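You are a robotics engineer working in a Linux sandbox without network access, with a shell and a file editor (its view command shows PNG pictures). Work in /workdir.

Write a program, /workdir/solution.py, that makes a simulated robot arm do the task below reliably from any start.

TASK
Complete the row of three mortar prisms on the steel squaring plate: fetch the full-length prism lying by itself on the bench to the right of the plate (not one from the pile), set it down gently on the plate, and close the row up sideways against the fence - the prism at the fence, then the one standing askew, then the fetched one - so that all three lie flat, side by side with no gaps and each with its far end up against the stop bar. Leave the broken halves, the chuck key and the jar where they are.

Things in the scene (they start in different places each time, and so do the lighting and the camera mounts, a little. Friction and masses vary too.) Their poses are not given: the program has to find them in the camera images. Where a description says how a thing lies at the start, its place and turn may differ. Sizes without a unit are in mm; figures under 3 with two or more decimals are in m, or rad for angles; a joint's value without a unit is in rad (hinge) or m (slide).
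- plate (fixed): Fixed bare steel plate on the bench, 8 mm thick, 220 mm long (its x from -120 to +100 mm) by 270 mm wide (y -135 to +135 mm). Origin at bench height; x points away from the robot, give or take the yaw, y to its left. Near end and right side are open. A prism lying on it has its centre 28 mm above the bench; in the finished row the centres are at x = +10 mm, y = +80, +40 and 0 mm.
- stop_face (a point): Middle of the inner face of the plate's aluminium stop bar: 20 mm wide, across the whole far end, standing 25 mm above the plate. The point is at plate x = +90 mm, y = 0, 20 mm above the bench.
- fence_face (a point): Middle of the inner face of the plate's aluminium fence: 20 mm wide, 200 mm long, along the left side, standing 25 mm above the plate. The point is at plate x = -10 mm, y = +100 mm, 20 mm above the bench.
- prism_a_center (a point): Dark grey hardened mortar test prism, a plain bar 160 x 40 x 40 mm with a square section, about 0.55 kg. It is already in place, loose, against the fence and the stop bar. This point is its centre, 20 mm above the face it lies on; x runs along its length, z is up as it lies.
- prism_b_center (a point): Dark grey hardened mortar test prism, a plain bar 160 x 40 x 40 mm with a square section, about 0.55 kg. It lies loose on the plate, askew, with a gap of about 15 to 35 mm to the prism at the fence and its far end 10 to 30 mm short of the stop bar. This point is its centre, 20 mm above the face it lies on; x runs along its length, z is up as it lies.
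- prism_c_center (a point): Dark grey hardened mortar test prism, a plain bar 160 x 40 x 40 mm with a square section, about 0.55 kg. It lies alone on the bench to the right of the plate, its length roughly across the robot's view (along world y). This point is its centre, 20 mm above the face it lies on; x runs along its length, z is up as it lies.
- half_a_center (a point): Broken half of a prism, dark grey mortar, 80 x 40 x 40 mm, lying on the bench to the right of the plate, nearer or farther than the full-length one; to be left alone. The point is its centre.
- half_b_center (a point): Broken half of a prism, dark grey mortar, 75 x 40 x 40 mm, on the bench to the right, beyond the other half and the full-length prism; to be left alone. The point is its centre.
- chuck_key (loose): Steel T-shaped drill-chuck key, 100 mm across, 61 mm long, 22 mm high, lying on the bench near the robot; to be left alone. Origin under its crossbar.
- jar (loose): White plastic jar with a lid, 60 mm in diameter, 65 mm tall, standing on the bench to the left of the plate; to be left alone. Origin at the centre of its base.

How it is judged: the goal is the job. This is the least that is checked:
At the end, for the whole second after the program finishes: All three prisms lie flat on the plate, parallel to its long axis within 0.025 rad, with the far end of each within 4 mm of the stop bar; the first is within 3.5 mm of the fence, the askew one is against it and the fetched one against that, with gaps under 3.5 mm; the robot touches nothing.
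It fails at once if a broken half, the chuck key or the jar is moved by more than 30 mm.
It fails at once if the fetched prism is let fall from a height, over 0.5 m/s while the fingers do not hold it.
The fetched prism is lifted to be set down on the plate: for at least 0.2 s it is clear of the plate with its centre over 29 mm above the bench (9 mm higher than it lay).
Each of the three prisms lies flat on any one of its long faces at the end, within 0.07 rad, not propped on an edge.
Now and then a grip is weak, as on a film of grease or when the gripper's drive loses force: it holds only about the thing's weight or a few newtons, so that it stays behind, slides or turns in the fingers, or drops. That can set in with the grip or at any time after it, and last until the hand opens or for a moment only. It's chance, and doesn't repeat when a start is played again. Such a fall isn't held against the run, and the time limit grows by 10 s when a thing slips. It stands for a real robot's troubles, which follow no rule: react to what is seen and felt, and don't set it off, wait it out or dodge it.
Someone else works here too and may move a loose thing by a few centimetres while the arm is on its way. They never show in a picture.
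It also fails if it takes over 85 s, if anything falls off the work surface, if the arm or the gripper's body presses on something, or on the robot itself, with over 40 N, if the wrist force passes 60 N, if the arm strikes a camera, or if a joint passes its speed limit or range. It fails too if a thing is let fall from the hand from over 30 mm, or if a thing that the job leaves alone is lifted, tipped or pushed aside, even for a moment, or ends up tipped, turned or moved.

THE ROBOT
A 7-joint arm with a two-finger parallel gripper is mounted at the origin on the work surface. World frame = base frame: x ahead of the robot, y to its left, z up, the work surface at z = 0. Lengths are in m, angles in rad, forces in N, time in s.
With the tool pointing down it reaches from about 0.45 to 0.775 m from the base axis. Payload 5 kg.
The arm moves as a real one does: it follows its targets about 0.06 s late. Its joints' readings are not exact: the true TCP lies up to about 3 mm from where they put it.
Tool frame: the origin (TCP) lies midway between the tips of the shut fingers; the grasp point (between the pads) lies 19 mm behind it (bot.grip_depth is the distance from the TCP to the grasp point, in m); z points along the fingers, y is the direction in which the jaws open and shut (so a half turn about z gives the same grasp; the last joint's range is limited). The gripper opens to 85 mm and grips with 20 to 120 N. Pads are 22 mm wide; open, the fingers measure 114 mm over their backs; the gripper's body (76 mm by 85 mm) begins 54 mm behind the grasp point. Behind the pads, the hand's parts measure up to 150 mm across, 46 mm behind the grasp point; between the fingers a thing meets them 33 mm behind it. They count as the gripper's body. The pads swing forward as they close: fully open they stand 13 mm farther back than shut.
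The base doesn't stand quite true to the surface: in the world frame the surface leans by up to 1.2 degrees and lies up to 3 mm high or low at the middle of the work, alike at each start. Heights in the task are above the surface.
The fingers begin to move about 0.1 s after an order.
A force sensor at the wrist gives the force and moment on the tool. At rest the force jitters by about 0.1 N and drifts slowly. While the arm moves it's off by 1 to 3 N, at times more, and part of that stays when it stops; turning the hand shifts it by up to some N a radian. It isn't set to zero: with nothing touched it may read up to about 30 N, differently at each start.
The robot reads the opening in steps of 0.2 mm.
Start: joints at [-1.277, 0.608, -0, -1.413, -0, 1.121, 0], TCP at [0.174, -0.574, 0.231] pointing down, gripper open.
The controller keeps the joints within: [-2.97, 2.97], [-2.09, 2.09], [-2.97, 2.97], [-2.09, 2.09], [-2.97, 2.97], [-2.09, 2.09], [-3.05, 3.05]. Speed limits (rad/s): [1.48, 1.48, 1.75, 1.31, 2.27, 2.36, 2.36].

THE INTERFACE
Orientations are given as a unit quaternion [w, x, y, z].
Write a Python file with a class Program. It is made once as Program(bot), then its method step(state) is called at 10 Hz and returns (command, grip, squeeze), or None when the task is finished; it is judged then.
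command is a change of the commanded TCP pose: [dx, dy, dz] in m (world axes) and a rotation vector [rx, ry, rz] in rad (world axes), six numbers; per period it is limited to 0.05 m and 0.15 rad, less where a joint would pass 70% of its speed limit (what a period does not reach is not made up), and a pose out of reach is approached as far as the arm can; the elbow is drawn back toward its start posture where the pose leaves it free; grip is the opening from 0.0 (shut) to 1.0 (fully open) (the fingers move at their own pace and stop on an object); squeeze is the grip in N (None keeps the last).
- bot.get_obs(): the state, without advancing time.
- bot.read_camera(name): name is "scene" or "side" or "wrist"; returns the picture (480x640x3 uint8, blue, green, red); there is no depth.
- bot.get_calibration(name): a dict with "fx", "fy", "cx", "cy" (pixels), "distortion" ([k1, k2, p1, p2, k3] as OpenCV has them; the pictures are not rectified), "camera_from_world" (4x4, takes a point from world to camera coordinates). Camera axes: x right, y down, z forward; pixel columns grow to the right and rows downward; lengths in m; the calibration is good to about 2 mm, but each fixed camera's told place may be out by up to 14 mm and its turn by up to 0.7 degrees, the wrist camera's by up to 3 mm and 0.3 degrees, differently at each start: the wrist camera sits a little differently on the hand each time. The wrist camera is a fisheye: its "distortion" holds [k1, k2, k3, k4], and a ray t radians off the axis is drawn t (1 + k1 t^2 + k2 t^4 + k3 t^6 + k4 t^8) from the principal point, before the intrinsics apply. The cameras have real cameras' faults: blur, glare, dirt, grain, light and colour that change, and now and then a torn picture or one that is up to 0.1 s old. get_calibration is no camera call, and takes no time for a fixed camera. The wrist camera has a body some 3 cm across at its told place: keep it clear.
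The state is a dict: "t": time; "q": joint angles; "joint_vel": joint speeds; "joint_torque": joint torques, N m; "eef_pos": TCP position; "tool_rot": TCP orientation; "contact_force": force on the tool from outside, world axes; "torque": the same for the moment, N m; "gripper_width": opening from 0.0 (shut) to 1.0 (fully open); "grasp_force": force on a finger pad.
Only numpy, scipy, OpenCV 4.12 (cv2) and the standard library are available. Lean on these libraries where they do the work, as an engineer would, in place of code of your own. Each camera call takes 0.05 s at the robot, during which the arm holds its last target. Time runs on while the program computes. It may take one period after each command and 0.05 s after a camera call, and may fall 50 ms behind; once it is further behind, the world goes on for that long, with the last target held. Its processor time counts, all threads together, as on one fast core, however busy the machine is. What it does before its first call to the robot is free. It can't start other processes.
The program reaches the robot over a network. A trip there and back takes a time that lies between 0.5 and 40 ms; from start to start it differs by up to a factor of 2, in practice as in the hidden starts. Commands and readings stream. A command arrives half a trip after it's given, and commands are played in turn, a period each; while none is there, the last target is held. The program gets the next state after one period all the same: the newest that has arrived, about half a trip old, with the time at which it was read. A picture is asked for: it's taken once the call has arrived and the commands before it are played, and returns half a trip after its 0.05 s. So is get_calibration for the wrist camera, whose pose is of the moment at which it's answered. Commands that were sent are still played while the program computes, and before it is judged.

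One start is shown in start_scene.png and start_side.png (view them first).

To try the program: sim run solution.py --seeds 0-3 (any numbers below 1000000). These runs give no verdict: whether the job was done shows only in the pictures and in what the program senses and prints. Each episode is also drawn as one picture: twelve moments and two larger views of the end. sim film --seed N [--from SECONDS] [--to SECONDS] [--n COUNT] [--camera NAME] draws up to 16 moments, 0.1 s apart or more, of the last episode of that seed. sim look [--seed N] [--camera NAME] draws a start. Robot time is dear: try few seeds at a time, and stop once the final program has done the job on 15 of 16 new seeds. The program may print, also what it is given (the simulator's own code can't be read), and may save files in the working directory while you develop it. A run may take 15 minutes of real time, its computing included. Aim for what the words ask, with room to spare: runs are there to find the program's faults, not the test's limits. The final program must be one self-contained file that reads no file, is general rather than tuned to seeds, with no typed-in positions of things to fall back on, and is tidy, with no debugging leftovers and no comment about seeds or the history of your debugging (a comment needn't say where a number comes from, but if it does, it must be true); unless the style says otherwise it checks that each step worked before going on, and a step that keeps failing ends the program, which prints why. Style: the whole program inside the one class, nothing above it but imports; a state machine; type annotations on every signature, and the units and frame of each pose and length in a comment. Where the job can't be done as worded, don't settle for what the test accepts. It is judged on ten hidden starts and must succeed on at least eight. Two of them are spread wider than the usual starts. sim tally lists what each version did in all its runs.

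View /workdir/start_scene.png

View /workdir/start_side.png

```bash
cd /workdir; ls -la; sim --help; sim run --help; sim look --help; sim film --help; nproc; python3 -c "import cv2,scipy,sys;print(cv2.__version__,scipy.__version__,sys.version)"; pip list 2>/dev/null
```

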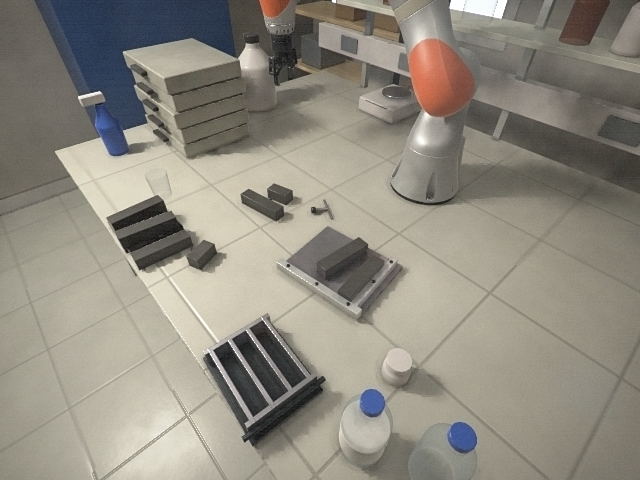

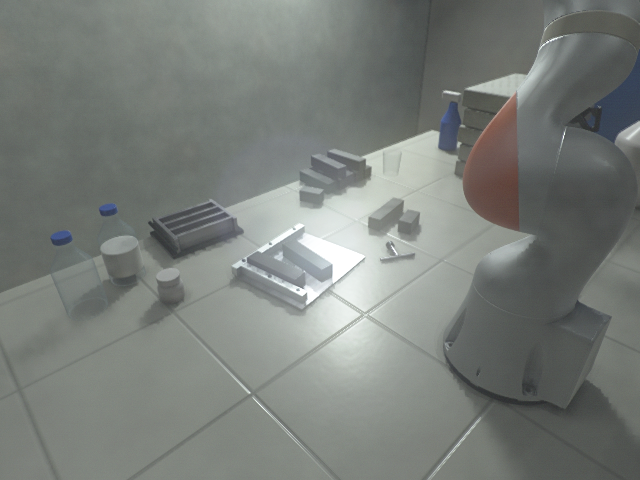

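```text
total 852
drwxr-xr-x  3 agent agent   4096 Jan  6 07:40 .
drwxr-xr-x 23 root  root    4096 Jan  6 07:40 ..
drwxr-xr-x  2 agent agent   4096 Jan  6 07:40 pics
-rw-r--r--  1 agent agent 445709 Jan  1  1970 start_scene.png
-rw-r--r--  1 agent agent 409753 Jan  1  1970 start_side.png
usage: sim [-h] {run,look,film,tally} ...

positional arguments:
  {run,look,film,tally}

options:
  -h, --help            show this help message and exit
usage: sim run [-h] [--seeds SEEDS] [--film] program

positional arguments:
  program

options:
  -h, --help     show this help message and exit
  --seeds SEEDS
  --film
usage: sim look [-h] [--seed SEED] [--camera CAMERA]

options:
  -h, --help       show this help message and exit
  --seed SEED
  --camera CAMERA
usage: sim film [-h] [--seed SEED] [--from START] [--to STOP] [--n N]
                [--camera CAMERA]

options:
  -h, --help       show this help message and exit
  --seed SEED
  --from START
  --to STOP
  --n N
  --camera CAMERA
4
4.12.0 1.16.1 3.13.15 (main, Aug  5 2026, 12:25:43) [GCC 15.3.0]
```

```bash
cd /workdir; sim look --seed 1 --camera wrist; sim look --seed 1 --camera scene;sim look --seed 2 --camera scene;sim look --seed 3 ; ls pics; sim tally
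```

```text
picture: /workdir/pics/look_1.png
picture: /workdir/pics/look_2.png
picture: /workdir/pics/look_3.png
picture: /workdir/pics/look_4.png
look_1.png
look_2.png
look_3.png
look_4.png
no runs yet
```

View /workdir/pics/look_1.png

View /workdir/pics/look_2.png

View /workdir/pics/look_3.png

View /workdir/pics/look_4.png

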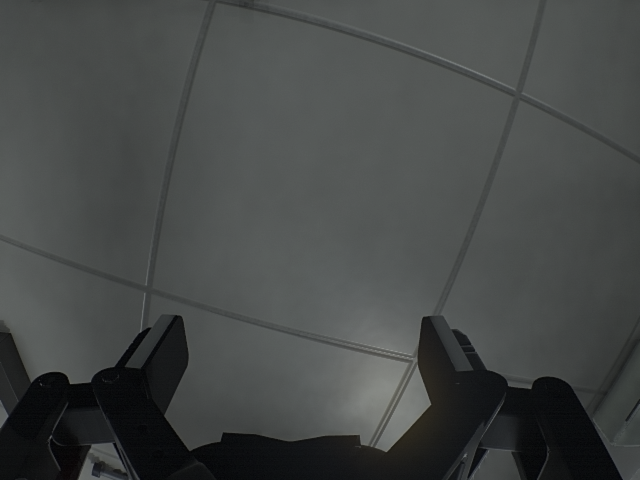

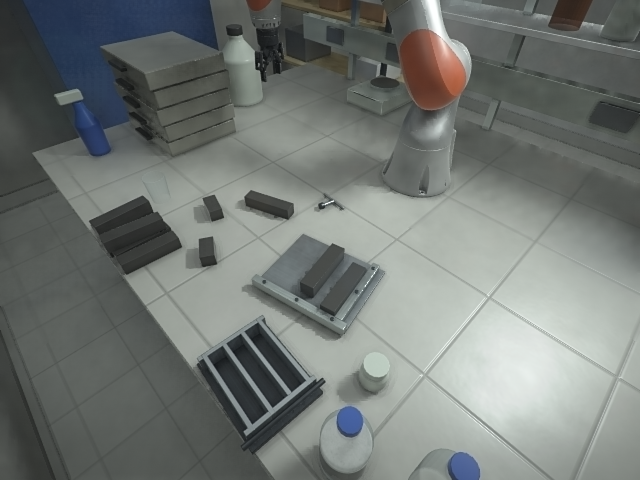

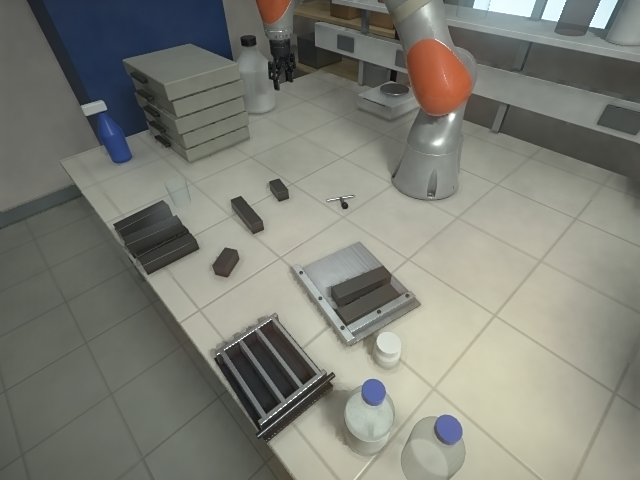

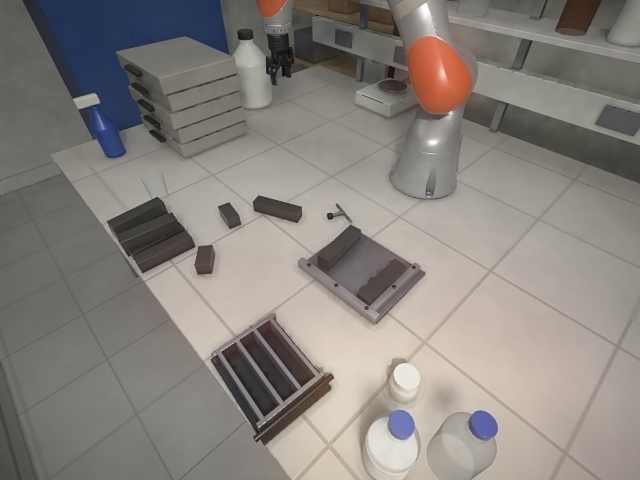

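```bash
cd /workdir; mkdir -p data; cat > probe0.py <<'E'
import numpy as np, cv2
from scipy.spatial.transform import Rotation as R
np.set_printoptions(precision=4,suppress=True)
class Program:
    def __init__(s,bot):
        s.bot=bot
        o=bot.get_obs(); print(o, bot.grip_depth)
        for n in ['scene','side','wrist']:
            c=bot.get_calibration(n); print(n,c); T=np.array(c['camera_from_world']); print(np.linalg.inv(T))
        q=o['tool_rot']; Rt=R.from_quat(q,scalar_first=True).as_matrix(); W=np.eye(4);W[:3,:3]=Rt;W[:3,3]=o['eef_pos']
        print(W); print(np.linalg.inv(W)@np.linalg.inv(T))
    def step(s,st): return None
E
sim run probe0.py --seeds 0
```

```text
seed 0: ran (1.33 s)
  peaks (forces smoothed over 0.04 s; joint_speed as a share of its limit): {'wrist_N': 0.03, 'joint_speed': 0.0}
  printed:
    {'t': 0.0, 'q': array([-1.277 ,  0.6078,  0.    , -1.4132,  0.    ,  1.1206,  0.    ]), 'joint_vel': array([-0.0015, -0.0004, -0.0011,  0.0006,  0.0004,  0.0023,  0.0002]), 'joint_torque': array([ -0.0795, -58.4489,  -0.5083,  23.8126,  -0.652 ,   0.0327,
             0.0567]), 'eef_pos': array([ 0.1738, -0.5743,  0.2313]), 'tool_rot': array([ 0.   ,  0.803, -0.596,  0.   ]), 'contact_force': array([  4.7174,   8.8565, -14.8213]), 'torque': array([ 0.2979, -0.0209,  0.0798]), 'grasp_force': 0.0, 'gripper_width': 1.0000585480093676} 0.0187
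    scene {'fx': 348.66666666666663, 'fy': 348.66666666666663, 'cx': 319.8333333333333, 'cy': 239.83333333333334, 'distortion': array([0., 0., 0., 0., 0.]), 'camera_from_world': array([[-0.7361,  0.6769,  0.0054,  0.3573],
           [ 0.4779,  0.5253, -0.7041, -0.2121],
           [-0.4794, -0.5157, -0.7101,  1.291 ],
           [ 0.    ,  0.    ,  0.    ,  1.    ]])}
    [[-0.7361  0.4779 -0.4794  0.9833]
     [ 0.6769  0.5253 -0.5157  0.5353]
     [ 0.0054 -0.7041 -0.7101  0.7655]
     [ 0.      0.      0.      1.    ]]
    side {'fx': 428.95, 'fy': 428.95, 'cx': 320.86, 'cy': 239.125, 'distortion': array([0., 0., 0., 0., 0.]), 'camera_from_world': array([[-0.6799, -0.733 ,  0.0205,  0.35  ],
           [-0.38  ,  0.3283, -0.8648,  0.2269],
           [ 0.6272, -0.5958, -0.5017,  0.8428],
           [ 0.    ,  0.    ,  0.    ,  1.    ]])}
    [[-0.6799 -0.38    0.6272 -0.2044]
     [-0.733   0.3283 -0.5958  0.6842]
     [ 0.0205 -0.8648 -0.5017  0.6118]
     [ 0.      0.      0.      1.    ]]
    wrist {'fx': 419.3, 'fy': 419.0, 'cx': 319.5, 'cy': 239.5, 'distortion': array([-0.012,  0.   ,  0.   ,  0.   ]), 'camera_from_world': array([[-0.9571, -0.2896,  0.0004, -0.005 ],
           [-0.2763,  0.9134,  0.299 ,  0.5347],
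           [-0.087 ,  0.2861, -0.9543,  0.5593],
           [ 0.    ,  0.    ,  0.    ,  1.    ]])}
    [[-0.9571 -0.2763 -0.087   0.1916]
     [-0.2896  0.9134  0.2861 -0.6499]
     [ 0.0004  0.299  -0.9543  0.3738]
     [ 0.      0.      0.      1.    ]]
    [[ 0.2896 -0.9572  0.      0.1738]
     [-0.9572 -0.2896 -0.     -0.5743]
     [ 0.     -0.     -1.      0.2313]
     [ 0.      0.      0.      1.    ]]
    [[ 0.0001 -0.9542 -0.299   0.0775]
     [ 1.     -0.0001  0.0004  0.0048]
     [-0.0004 -0.299   0.9542 -0.1425]
     [ 0.      0.      0.      1.    ]]
1 run
```

```bash
cd /workdir; cat > bp.py <<'E'
import numpy as np
T=np.array([[-0.7361,0.4779,-0.4794,0.9833],[0.6769,0.5253,-0.5157,0.5353],[0.0054,-0.7041,-0.7101,0.7655]])
def bp(u,v,z):
    d=T[:,:3]@np.array([(u-320)/348.7,(v-240)/348.7,1]); return (T[:,3]+d*(z-T[2,3])/d[2]).round(3)
for n,u,v,z in [('C',262,203,.03),('ha',280,192,.03),('hb',202,253,.03),('key',322,209,0),('B',342,255,.04),('A',362,272,.04),('pile',150,230,.04),('jar',397,365,.04),('mould',262,375,.04),('glass',158,185,.03),('stack',190,155,0),('stack',248,135,0),('stacktop',240,62,.25),('bottle',260,105,0),('C2',247,214,.03),('C3',277,208,.03),('B3',340,245,.04),('A3',382,280,.04),('bot',365,440,0.02)]: print(n,bp(u,v,z))
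E
python3 bp.py
```

```text
C [ 0.512 -0.255  0.03 ]
ha [ 0.431 -0.262  0.03 ]
hb [ 0.772 -0.187  0.03 ]
key [ 0.361 -0.125  0.   ]
B [0.488 0.094 0.04 ]
A [0.492 0.174 0.04 ]
pile [ 0.843 -0.366  0.04 ]
jar [0.628 0.401 0.04 ]
mould [0.856 0.222 0.04 ]
glass [ 0.723 -0.581  0.03 ]
stack [ 0.528 -0.734  0.   ]
stack [ 0.261 -0.712  0.   ]
stacktop [ 0.171 -0.84   0.25 ]
bottle [ 0.044 -0.924  0.   ]
C2 [ 0.58  -0.242  0.03 ]
C3 [ 0.491 -0.202  0.03 ]
B3 [0.465 0.062 0.04 ]
A3 [0.473 0.228 0.04 ]
bot [0.782 0.45  0.02 ]
```

```bash
cd /workdir; cat > probe1.py <<'E'
import numpy as np, cv2, pickle, time, os
from scipy.spatial.transform import Rotation as R
np.set_printoptions(precision=4,suppress=True,linewidth=200)
def down(yaw): return R.from_euler('z',yaw)*R.from_euler('x',np.pi)
class Program:
    def __init__(s,bot):
        s.bot=bot; s.st=bot.get_obs(); s.p=np.array(s.st['eef_pos']); s.r=R.from_quat(s.st['tool_rot'],scalar_first=True)
        s.g=s.run(); s.shots=[]; s.log=[]; s.grip=1.0
    def shot(s,n):
        im=s.bot.read_camera(n); c=s.bot.get_calibration(n); s.shots.append((n,im,c,s.bot.get_obs()))
    def move(s,p,r,v=0.035,w=0.12):
        p=np.array(p); p0=s.p.copy(); r0=s.r; rv=(r*r0.inv()).as_rotvec()
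        n=int(np.ceil(1.4*max(np.linalg.norm(p-p0)/v,np.linalg.norm(rv)/w)))+1
        for i in range(1,n+1):
            u=i/n; u=u*u*(3-2*u)
            pn=p0+u*(p-p0); rn=R.from_rotvec(u*rv)*r0
            c=np.r_[pn-s.p,(rn*s.r.inv()).as_rotvec()]; s.p=pn; s.r=rn
            yield c
        for i in range(3): yield np.zeros(6)
    def run(s):
        s.shot('scene'); s.shot('side')
        yield from s.move([0.52,-0.24,0.25],down(0)); s.shot('wrist'); s.shot('scene')
        yield from s.move([0.52,0.08,0.25],down(0)); s.shot('wrist')
        yield from s.move([0.48,0.10,0.16],down(0)); s.shot('wrist')
        k=0
        while os.path.exists(f'data/p1_{k}.pkl'): k+=1
        pickle.dump((s.shots,s.log),open(f'data/p1_{k}.pkl','wb')); print(k)
    def step(s,st):
        s.st=st
        try: c=next(s.g)
        except StopIteration: return None
        s.log.append((st,s.p.copy(),c))
        return c,s.grip,None
E
sim run probe1.py --seeds 0; ls data
```

```text
seed 0: ran (6.92 s)
  peaks (forces smoothed over 0.04 s; joint_speed as a share of its limit): {'wrist_N': 2.95, 'joint_speed': 0.4}
  printed:
    0
seed 0 drawn, picture: /workdir/pics/film_2_0.png
1 run
p1_0.pkl
```

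```bash
cd /workdir; cat > show.py <<'E'
import pickle,sys,cv2,numpy as np
np.set_printoptions(precision=4,suppress=True,linewidth=200)
sh,log=pickle.load(open('data/p1_0.pkl','rb'))
w=[s[1] for s in sh[2:]]
cv2.imwrite('pics/t.png',np.vstack([np.hstack(w[:2]),np.hstack(w[2:])]))
for st,p,c in log: print(round(st['t'],3),st['eef_pos'],p-st['eef_pos'],c[:3],st['contact_force'].round(1))
E
python3 show.py
```

View /workdir/pics/t.png

```text
0.0 [ 0.1738 -0.5743  0.2313] [0.0023 0.0022 0.0001] [0.0023 0.0022 0.0001] [  4.7   8.9 -14.8]
0.25 [ 0.1742 -0.5738  0.2313] [0.0083 0.008  0.0005] [0.0065 0.0063 0.0004] [  4.1   8.3 -15. ]
0.35 [ 0.1773 -0.5707  0.2315] [0.0156 0.015  0.0009] [0.0104 0.01   0.0006] [  3.4   9.  -14.2]
0.45 [ 0.1846 -0.5637  0.2319] [0.022  0.0212 0.0012] [0.0137 0.0132 0.0007] [  3.8   8.  -14.4]
0.55 [ 0.1957 -0.5531  0.2325] [0.0276 0.0266 0.0015] [0.0166 0.0161 0.0009] [  3.4   8.5 -16.2]
0.65 [ 0.2101 -0.5392  0.2333] [0.0323 0.0312 0.0018] [0.0191 0.0184 0.001 ] [  3.3   9.5 -14.7]
0.75 [ 0.2273 -0.5227  0.2342] [0.0362 0.0351 0.002 ] [0.0211 0.0204 0.0011] [  1.9   7.4 -14.2]
0.85 [ 0.2469 -0.5039  0.2353] [0.0393 0.0382 0.0021] [0.0227 0.0219 0.0012] [  4.1   7.1 -14.8]
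0.95 [ 0.2684 -0.4832  0.2364] [0.0417 0.0405 0.0022] [0.0238 0.023  0.0013] [  3.    7.4 -15.8]
1.05 [ 0.2913 -0.461   0.2377] [0.0432 0.042  0.0023] [0.0245 0.0236 0.0013] [  3.8   8.8 -14.7]
1.15 [ 0.3153 -0.4379  0.239 ] [0.0439 0.0427 0.0024] [0.0247 0.0239 0.0013] [  4.5   8.6 -15. ]
1.25 [ 0.3398 -0.4142  0.2403] [0.0439 0.0427 0.0023] [0.0245 0.0236 0.0013] [  3.4   8.7 -14.8]
1.35 [ 0.3645 -0.3904  0.2416] [0.043  0.0419 0.0023] [0.0238 0.023  0.0013] [  3.2   9.8 -16.8]
1.45 [ 0.3888 -0.3669  0.2429] [0.0414 0.0403 0.0022] [0.0227 0.0219 0.0012] [  3.7   7.5 -15.2]
1.55 [ 0.4124 -0.3441  0.2442] [0.039  0.0379 0.0021] [0.0211 0.0204 0.0011] [  3.7   9.9 -14.7]
1.65 [ 0.4347 -0.3225  0.2454] [0.0357 0.0347 0.0019] [0.0191 0.0184 0.001 ] [  4.4  10.  -14.1]
1.75 [ 0.4554 -0.3025  0.2465] [0.0317 0.0307 0.0017] [0.0166 0.0161 0.0009] [  3.9  10.  -15.6]
1.85 [ 0.474  -0.2845  0.2475] [0.0268 0.026  0.0014] [0.0137 0.0132 0.0007] [  4.9   8.8 -15.4]
1.95 [ 0.49   -0.269   0.2484] [0.0212 0.0205 0.0011] [0.0104 0.01   0.0006] [  5.5   9.4 -15.5]
2.05 [ 0.503  -0.2564  0.2491] [0.0147 0.0142 0.0008] [0.0065 0.0063 0.0004] [  5.4   9.3 -14.8]
2.15 [ 0.5126 -0.2472  0.2496] [0.0074 0.0072 0.0004] [0.0023 0.0022 0.0001] [  3.8  10.  -15.4]
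2.25 [ 0.5182 -0.2416  0.2499] [0.0018 0.0016 0.0001] [0. 0. 0.] [  4.3   9.5 -14.6]
2.35 [ 0.52   -0.2399  0.25  ] [-0.     -0.0001  0.    ] [0. 0. 0.] [  4.    8.8 -15.1]
2.45 [ 0.52   -0.2399  0.25  ] [-0.     -0.0001  0.    ] [0. 0. 0.] [  3.4   8.5 -15.4]
2.55 [ 0.52 -0.24  0.25] [0.     0.0046 0.    ] [0.     0.0047 0.    ] [  3.5   8.3 -15.4]
2.858 [ 0.5199 -0.2391  0.25  ] [0.0001 0.0168 0.    ] [0.     0.0131 0.    ] [  3.3   7.  -15. ]
2.958 [ 0.5199 -0.2327  0.2499] [0.0001 0.0305 0.0001] [0.     0.0201 0.    ] [  3.4   6.5 -14.5]
3.058 [ 0.52   -0.2182  0.25  ] [0.     0.0416 0.    ] [0.     0.0257 0.    ] [  4.2   6.8 -14.3]
3.158 [ 0.5201 -0.1969  0.25  ] [-0.0001  0.0502  0.    ] [0.     0.0299 0.    ] [  3.1   6.9 -15.7]
3.258 [ 0.5202 -0.1703  0.25  ] [-0.0002  0.0563 -0.    ] [0.     0.0327 0.    ] [  4.3   7.6 -14.7]
3.358 [ 0.5202 -0.1399  0.25  ] [-0.0002  0.0599 -0.    ] [0.     0.0341 0.    ] [  3.3   6.3 -15.5]
3.458 [ 0.5202 -0.1069  0.25  ] [-0.0002  0.061  -0.    ] [0.     0.0341 0.    ] [  3.6   8.4 -14.5]
3.558 [ 0.5202 -0.0729  0.25  ] [-0.0002  0.0596 -0.    ] [0.     0.0327 0.    ] [  4.4   6.6 -15.6]
3.658 [ 0.5202 -0.0391  0.25  ] [-0.0002  0.0557 -0.    ] [0.     0.0299 0.    ] [  2.8   8.1 -15.7]
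3.758 [ 0.5202 -0.007   0.25  ] [-0.0002  0.0492 -0.    ] [0.     0.0257 0.    ] [  4.2   8.7 -14.1]
3.858 [0.5201 0.0219 0.25  ] [-0.0001  0.0403 -0.    ] [0.     0.0201 0.    ] [  3.8   9.3 -15.1]
3.958 [0.5201 0.0464 0.25  ] [-0.0001  0.0289 -0.    ] [0.     0.0131 0.    ] [  3.2  10.2 -15.2]
4.058 [0.52   0.0651 0.25  ] [-0.      0.0149 -0.    ] [0.     0.0047 0.    ] [  3.6   9.9 -14.1]
4.158 [0.52   0.0764 0.25  ] [0.     0.0036 0.    ] [0. 0. 0.] [  3.6   9.5 -15.1]
4.258 [0.52   0.0802 0.25  ] [ 0.     -0.0002  0.    ] [0. 0. 0.] [  4.1   9.1 -14.8]
4.358 [0.52   0.0801 0.25  ] [ 0.     -0.0001  0.    ] [0. 0. 0.] [  3.8   8.3 -15.3]
4.458 [0.52 0.08 0.25] [-0.0029  0.0015 -0.0067] [-0.003   0.0015 -0.0067] [  3.7   8.3 -15.2]
4.683 [0.5194 0.0803 0.2485] [-0.0098  0.0049 -0.0218] [-0.0074  0.0037 -0.0167] [  4.1   7.2 -13. ]
4.783 [0.5158 0.0823 0.2398] [-0.0158  0.0077 -0.0348] [-0.0096  0.0048 -0.0217] [  4.2   7.4 -12.8]
4.883 [0.5079 0.0862 0.2221] [-0.0176  0.0086 -0.0388] [-0.0096  0.0048 -0.0217] [  4.7   7.5 -13.1]
4.983 [0.4982 0.091  0.2005] [-0.0152  0.0075 -0.0338] [-0.0074  0.0037 -0.0167] [  4.7   8.1 -14.1]
5.083 [0.4888 0.0956 0.1799] [-0.0088  0.0044 -0.0199] [-0.003   0.0015 -0.0067] [  2.9   8.6 -17. ]
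5.183 [0.4821 0.0988 0.1653] [-0.0021  0.0012 -0.0053] [0. 0. 0.] [  2.    7.7 -17.4]
5.283 [0.4798 0.1    0.16  ] [ 0.0002 -0.      0.    ] [0. 0. 0.] [  3.2   8.5 -16.4]
5.383 [0.4799 0.1    0.1599] [ 0.0001 -0.      0.0001] [0. 0. 0.] [  3.8   8.7 -14.8]
```

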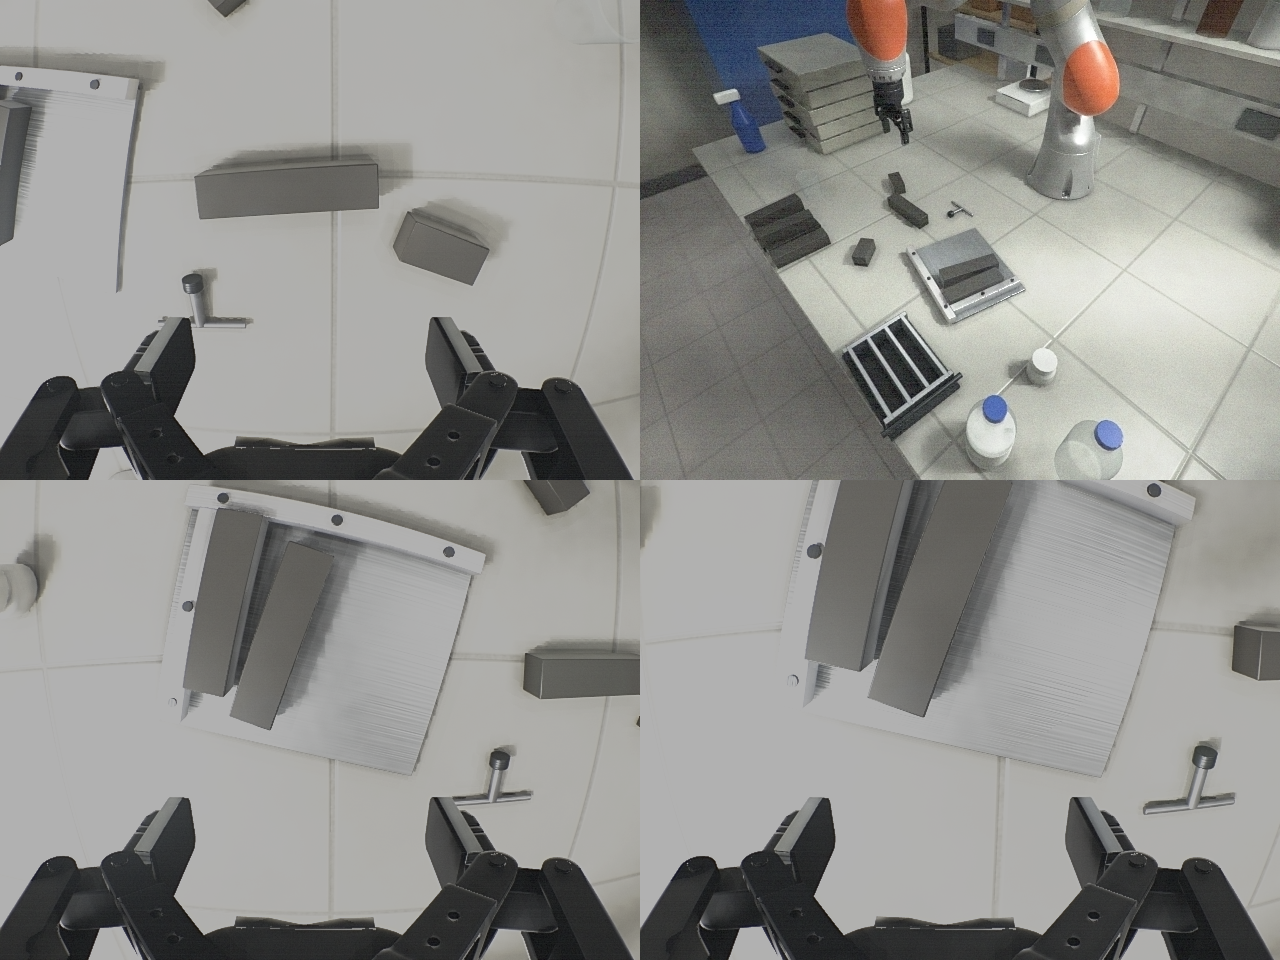

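```bash
cd /workdir; sed -i 's/\[0.52,0.08,0.25\]/[0.55,0.08,0.27]/; s/\[0.48,0.10,0.16\]/[0.54,0.12,0.17]/' probe1.py; for s in 1 2 3 4 5 6 7 8; do sim run probe1.py --seeds $s | head -4; done
cat > show.py <<'E'
import pickle,sys,cv2,numpy as np
for j,ks in enumerate([(1,2,3,4),(5,6,7,8)]):
  rows=[]
  for k in ks:
    sh,log=pickle.load(open(f'data/p1_{k}.pkl','rb'))
    rows.append(np.hstack([sh[i][1] for i in (0,2,4)]))
  cv2.imwrite(f'pics/t{j}.png',np.vstack(rows))
E
python3 show.py
```

View /workdir/pics/t0.png

View /workdir/pics/t1.png

```text
seed 1: ran (6.78 s)
  peaks (forces smoothed over 0.04 s; joint_speed as a share of its limit): {'wrist_N': 3.19, 'joint_speed': 0.41}
  printed:
    1
seed 2: ran (6.88 s)
  peaks (forces smoothed over 0.04 s; joint_speed as a share of its limit): {'wrist_N': 3.18, 'joint_speed': 0.41}
  printed:
    2
seed 3: ran (6.83 s)
  peaks (forces smoothed over 0.04 s; joint_speed as a share of its limit): {'wrist_N': 3.18, 'joint_speed': 0.41}; upsets: ['prism_c was moved 25 mm at 1.5 s']
  printed:
    3
seed 4: ran (6.84 s)
  peaks (forces smoothed over 0.04 s; joint_speed as a share of its limit): {'wrist_N': 3.19, 'joint_speed': 0.41}
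  printed:
    4
seed 5: ran (6.85 s)
  peaks (forces smoothed over 0.04 s; joint_speed as a share of its limit): {'wrist_N': 3.18, 'joint_speed': 0.41}
  printed:
    5
seed 6: ran (6.85 s)
  peaks (forces smoothed over 0.04 s; joint_speed as a share of its limit): {'wrist_N': 3.2, 'joint_speed': 0.41}
  printed:
    6
seed 7: ran (6.91 s)
  peaks (forces smoothed over 0.04 s; joint_speed as a share of its limit): {'wrist_N': 3.17, 'joint_speed': 0.41}
  printed:
    7
seed 8: ran (6.81 s)
  peaks (forces smoothed over 0.04 s; joint_speed as a share of its limit): {'wrist_N': 3.18, 'joint_speed': 0.41}
  printed:
    8
```

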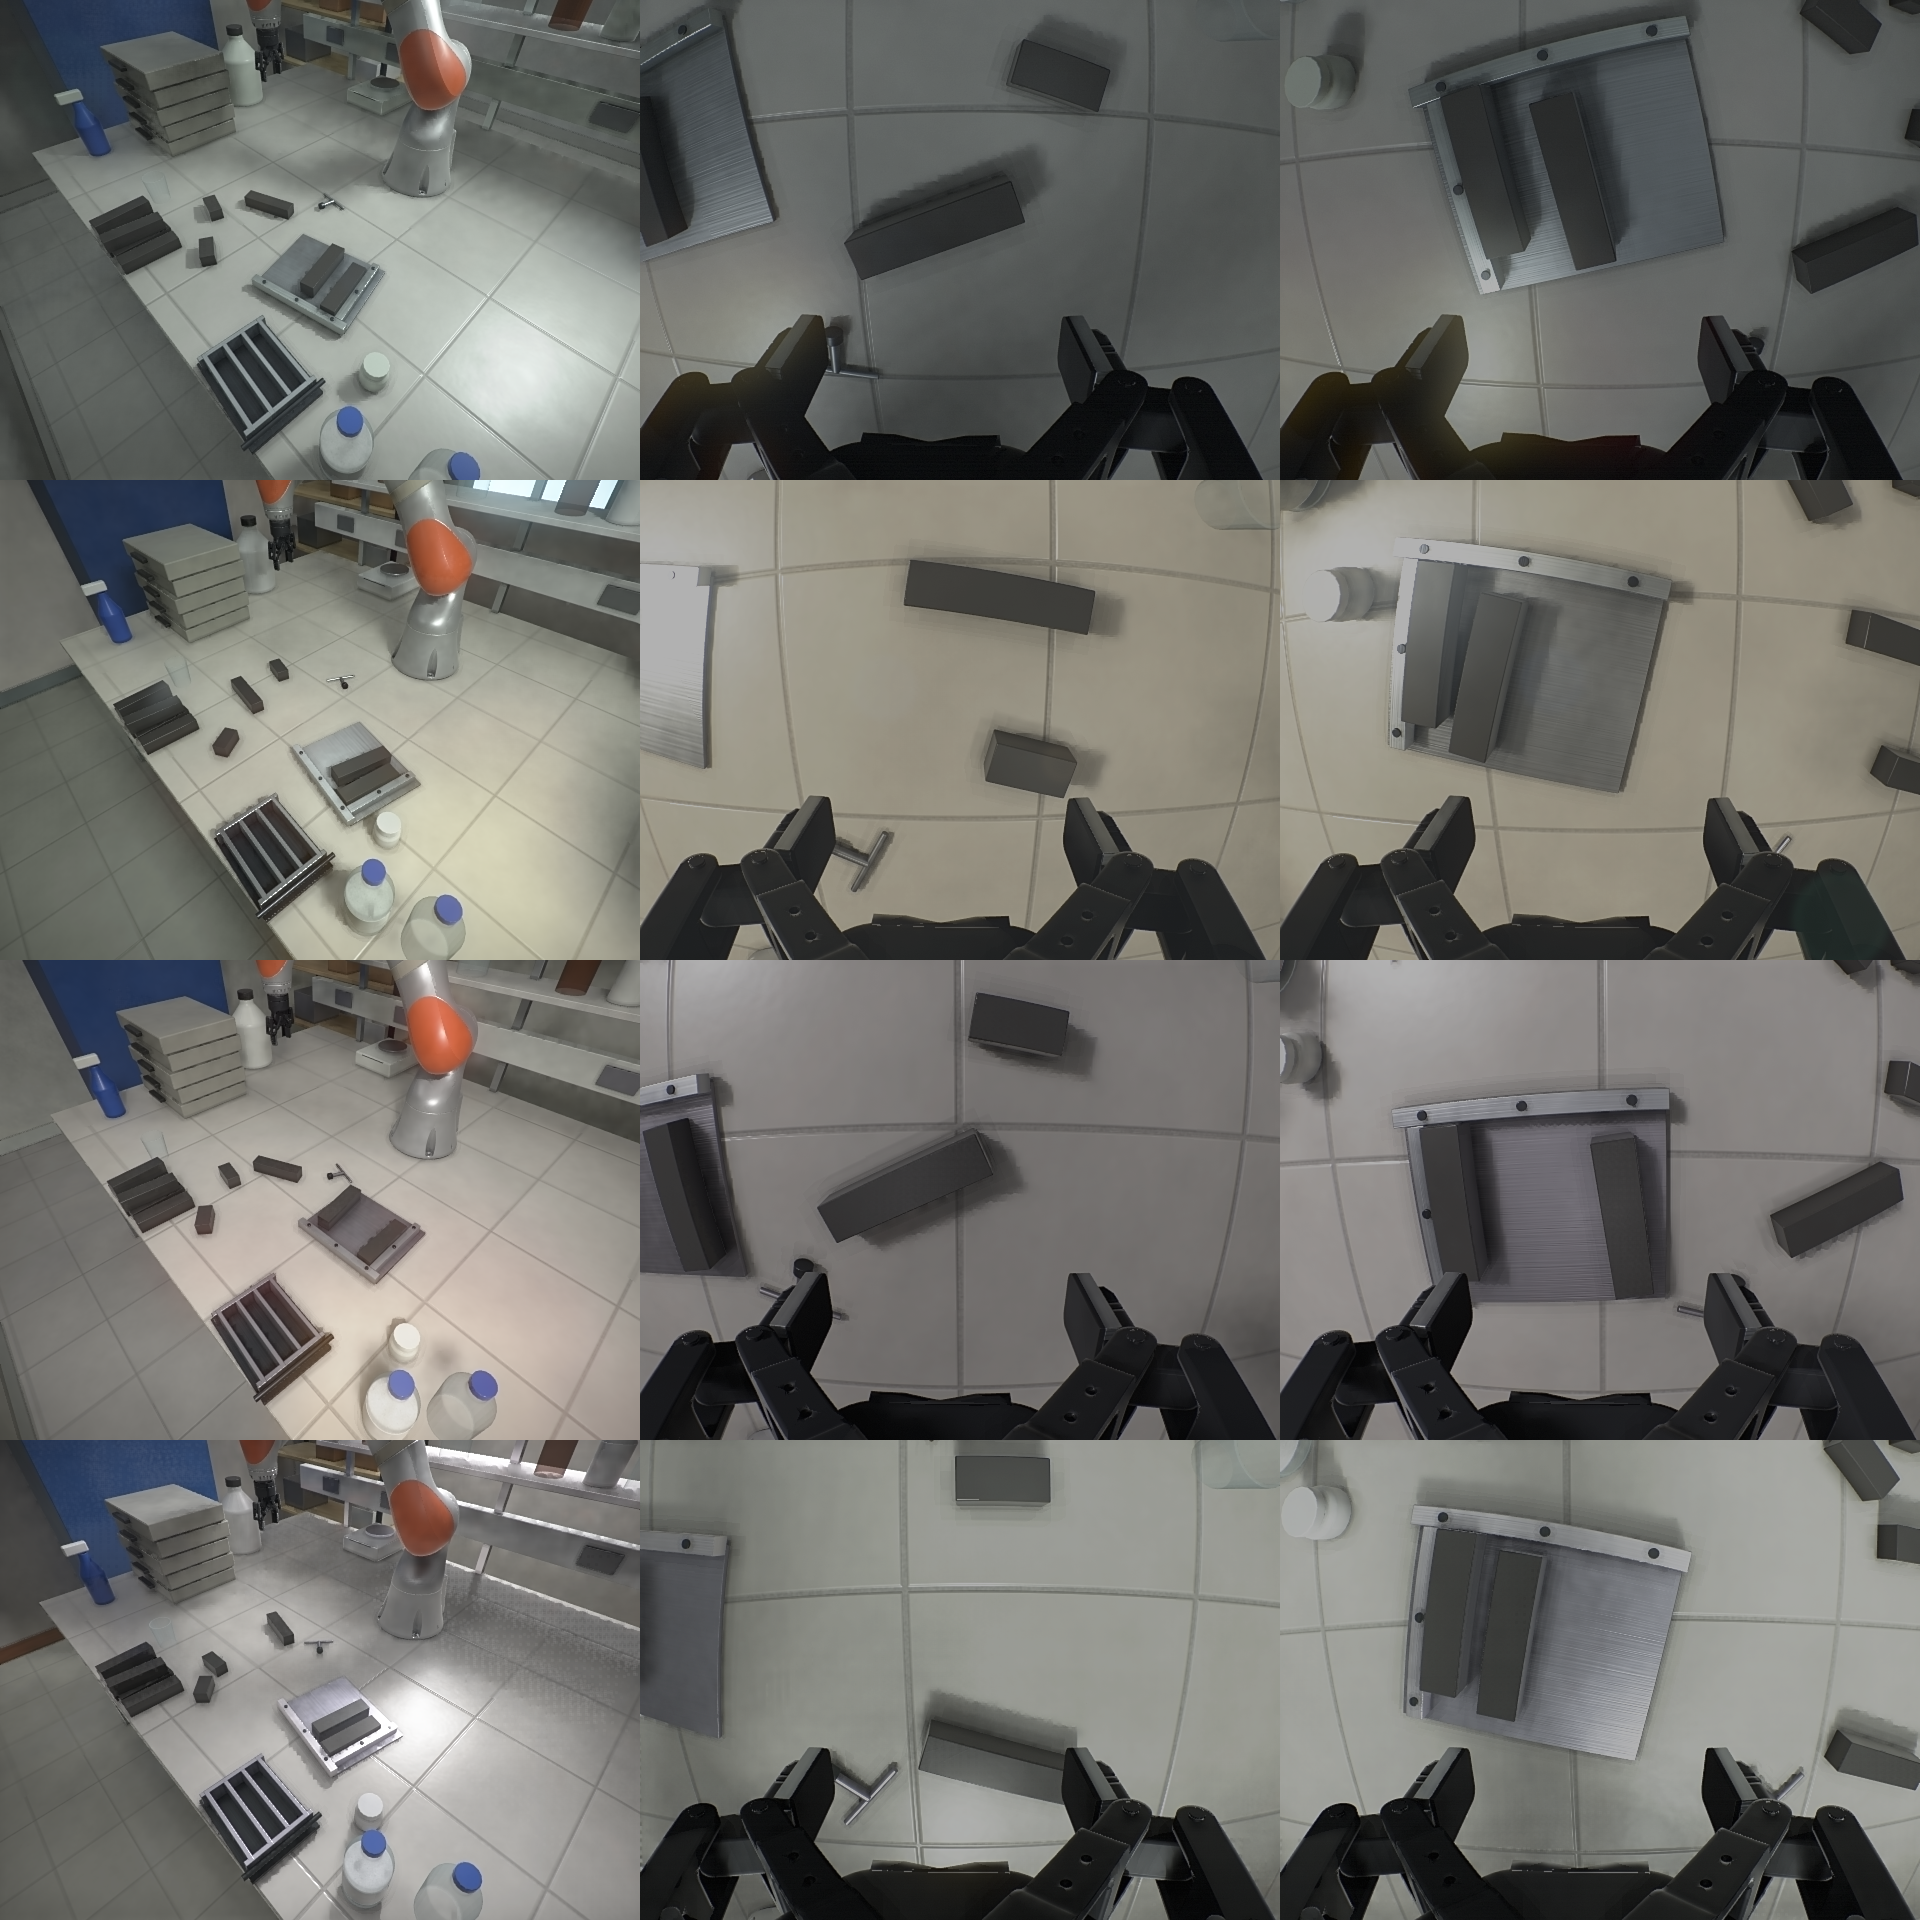

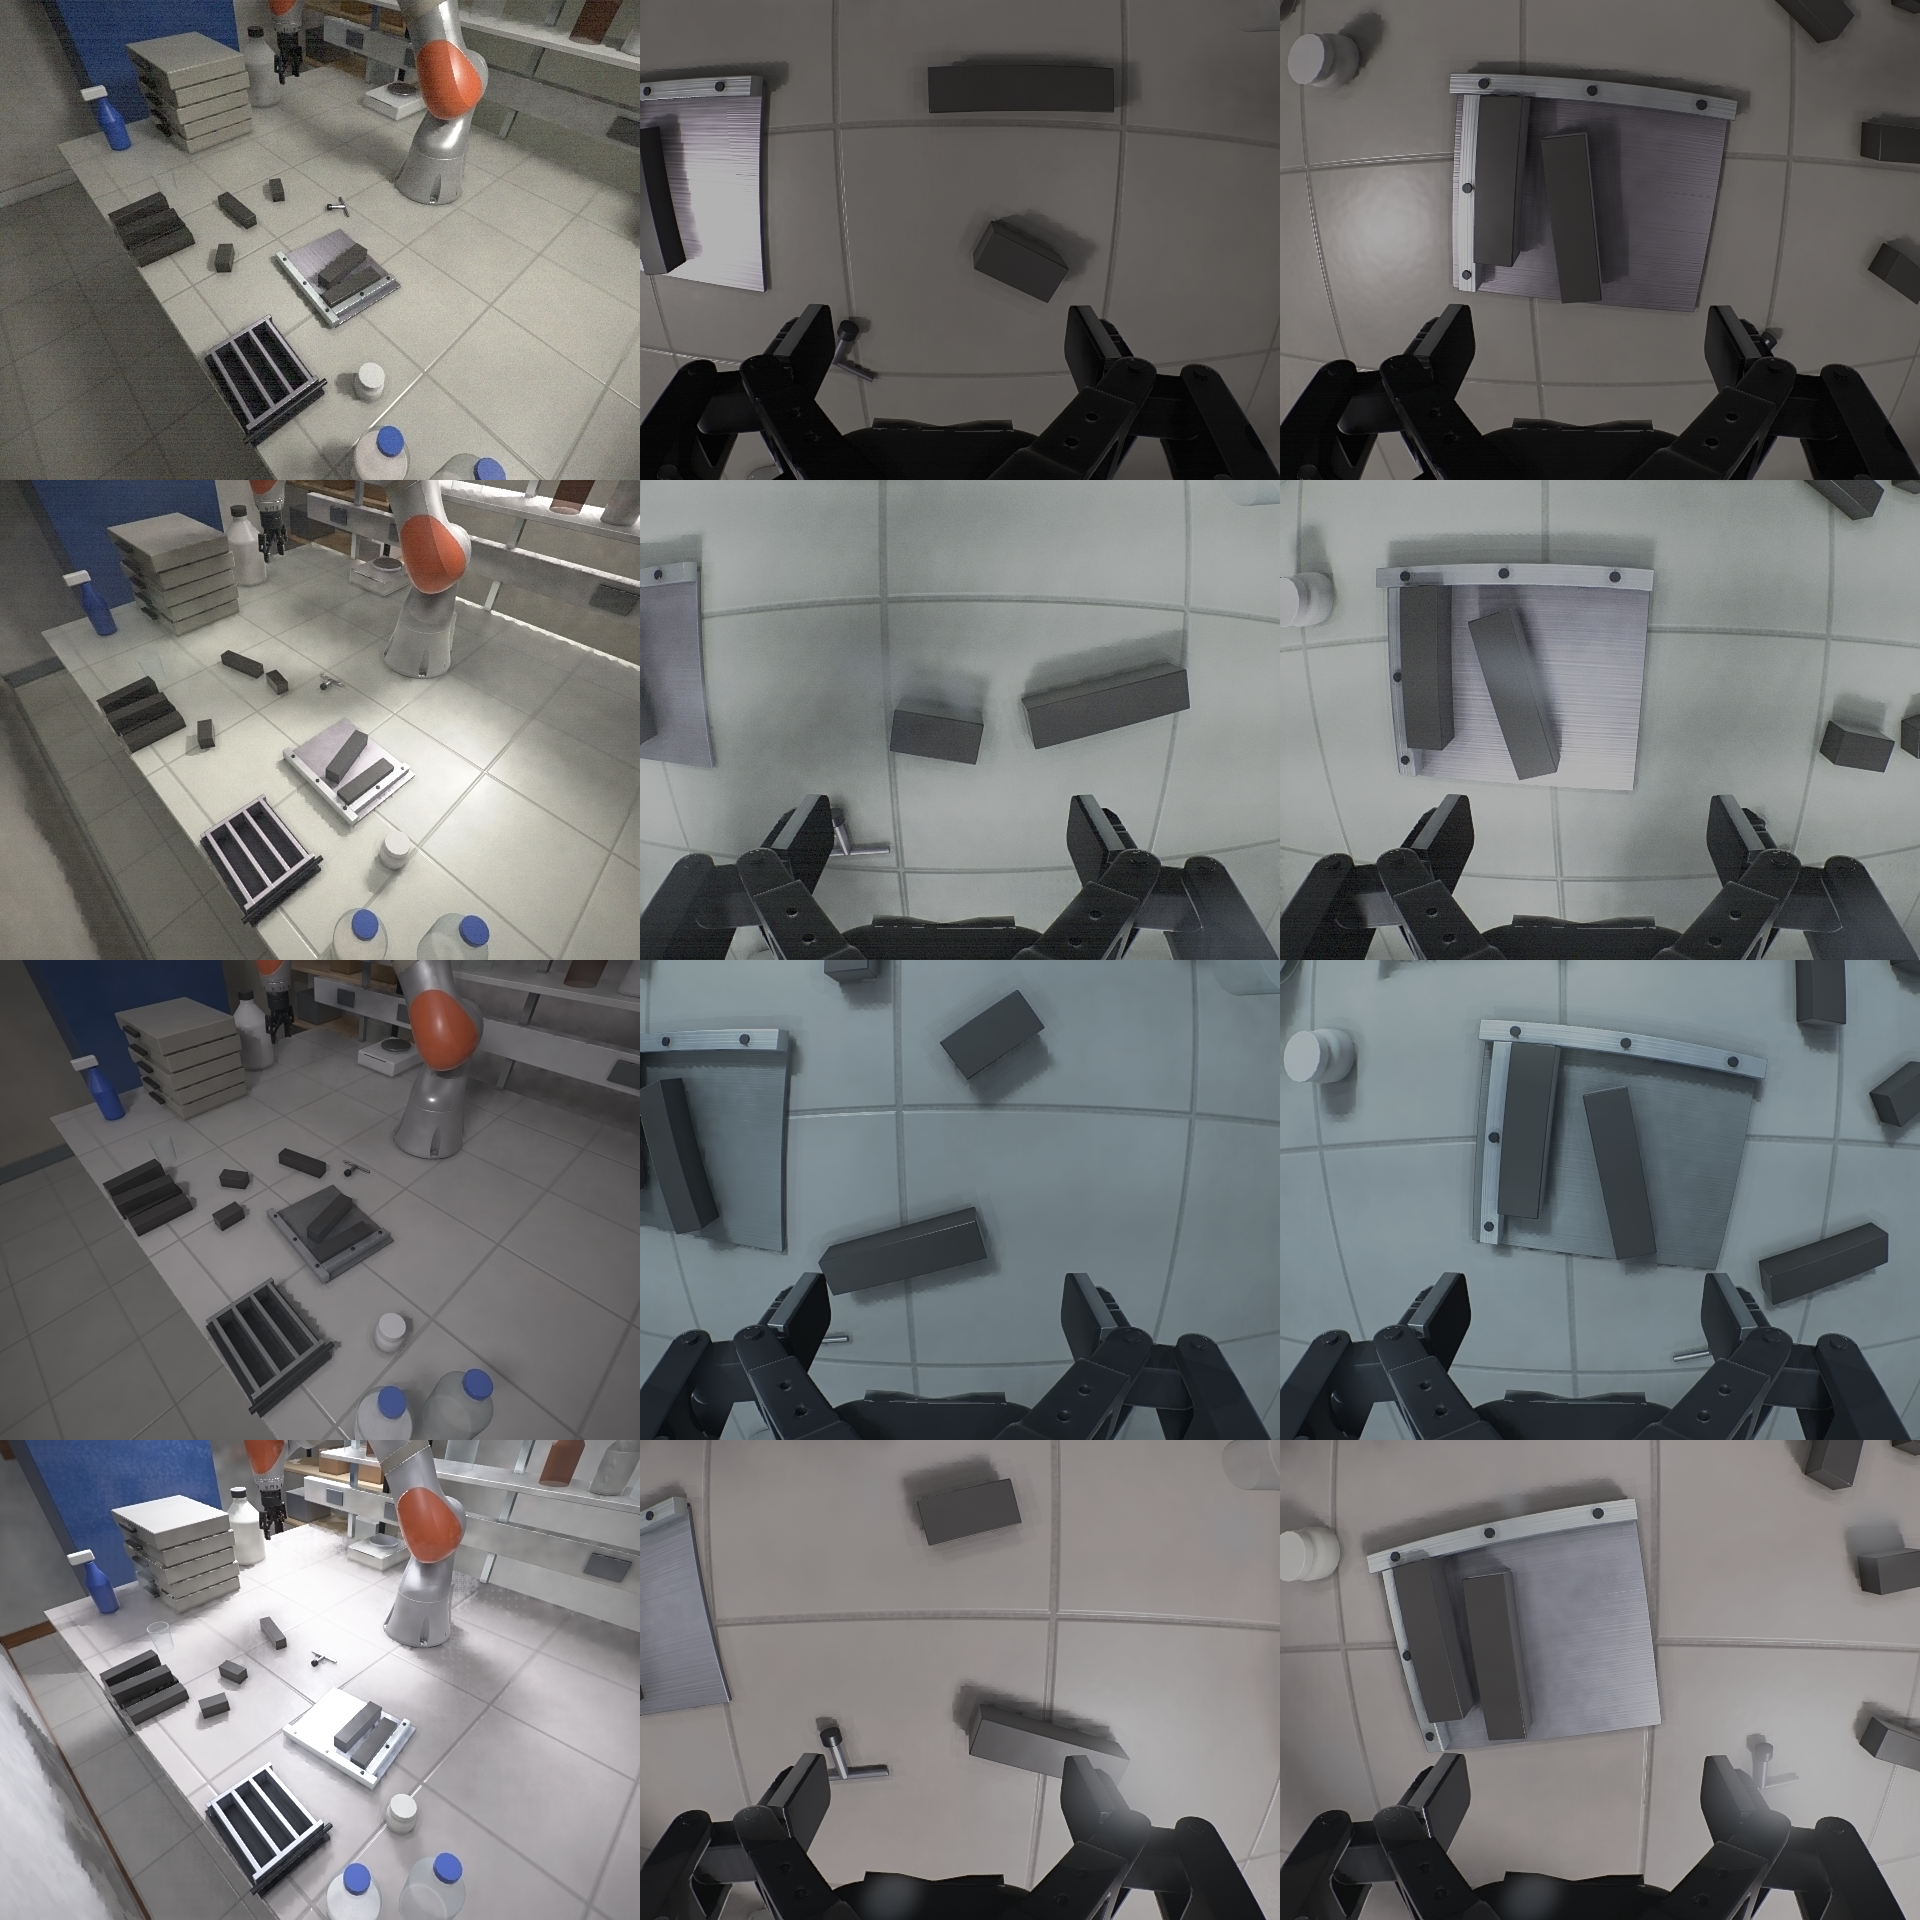

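```bash
cd /workdir; cat > vis.py <<'E'
import numpy as np, cv2
from scipy.spatial.transform import Rotation
from scipy.optimize import least_squares
from typing import Optional

class Vis:
    PRISM = np.array([[[-0.08, -0.02, 0.0], [0.08, 0.02, 0.04]]])
    PLATE = np.array([[[-0.12, -0.135, 0.0], [0.10, 0.135, 0.008]],
                      [[0.09, -0.135, 0.008], [0.11, 0.135, 0.033]],
                      [[-0.11, 0.10, 0.008], [0.09, 0.12, 0.033]]])
    HAND_OUTLINE = np.array([[0, 480], [0, 395], [25, 355], [85, 350], [150, 295], [198, 295], [205, 370], [190, 405], [205, 420], [225, 408], [390, 408], [410, 420], [425,405], [412, 370], [412, 295], [462, 295], [520, 350], [590, 355], [640, 415], [640, 480]], np.int32)
    FLAT_K = np.array([[420.0, 0, 440], [0, 420.0, 320], [0, 0, 1]])
    FLAT_SIZE=(880,640)
    def setup(self, cal):
        k = np.array([[cal["fx"], 0, cal["cx"]], [0, cal["fy"], cal["cy"]], [0, 0, 1]])
        self.maps = cv2.fisheye.initUndistortRectifyMap(k, np.array(cal["distortion"], float), np.eye(3), self.FLAT_K, self.FLAT_SIZE, cv2.CV_32FC1)
        m = np.ones((480, 640), np.uint8); cv2.fillPoly(m, [self.HAND_OUTLINE], 0)
        self.clear = cv2.erode(cv2.remap(m, *self.maps, cv2.INTER_NEAREST), np.ones((7, 7), np.uint8))
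    def load(self, im, cal):
        g = np.log(cv2.cvtColor(im, cv2.COLOR_BGR2GRAY).astype(np.float32) + 15)
        self.image = cv2.remap(g, *self.maps, cv2.INTER_LINEAR, borderMode=cv2.BORDER_REPLICATE)
        self.camera = np.array(cal["camera_from_world"])
    @staticmethod
    def pose(x=0., y=0., z=0., yaw=0.):
        c, s = np.cos(yaw), np.sin(yaw)
        return np.array([[c, -s, 0, x], [s, c, 0, y], [0, 0, 1, z], [0, 0, 0, 1.]])
    @staticmethod
    def apply(T, p): return p @ T[:3, :3].T + T[:3, 3]
    def project(self, T, p):
        h = self.apply(self.camera @ T, p) @ self.FLAT_K.T
        return h[..., :2] / h[..., 2:]
    def top_view(self, image, frame, n, cell):
        P = (self.FLAT_K @ (self.camera @ frame)[:3])[:, [0, 1, 3]]
        H = P @ np.array([[cell, 0, -cell * (n // 2)], [0, cell, -cell * (n // 2)], [0, 0, 1]])
        return cv2.warpPerspective(image, H, (n, n), flags=cv2.INTER_LINEAR | cv2.WARP_INVERSE_MAP)
E
cat > t1.py <<'E'
from vis import *
import pickle
v=Vis(); out=[]
for k in (0,3,4,5,6,7):
    sh,log=pickle.load(open(f'data/p1_{k}.pkl','rb'))
    n,im,cal,st=sh[4]; v.setup(cal); v.load(im,cal)
    o=v.top_view(np.exp(v.image)-15,v.pose(.55,.1,.033,-np.pi/2),500,0.001)[::-1]
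    out.append(np.clip(o*1.4,0,255).astype(np.uint8))
cv2.imwrite('pics/t.png',np.vstack([np.hstack(out[:3]),np.hstack(out[3:])]))
E
python3 t1.py
```

View /workdir/pics/t.png

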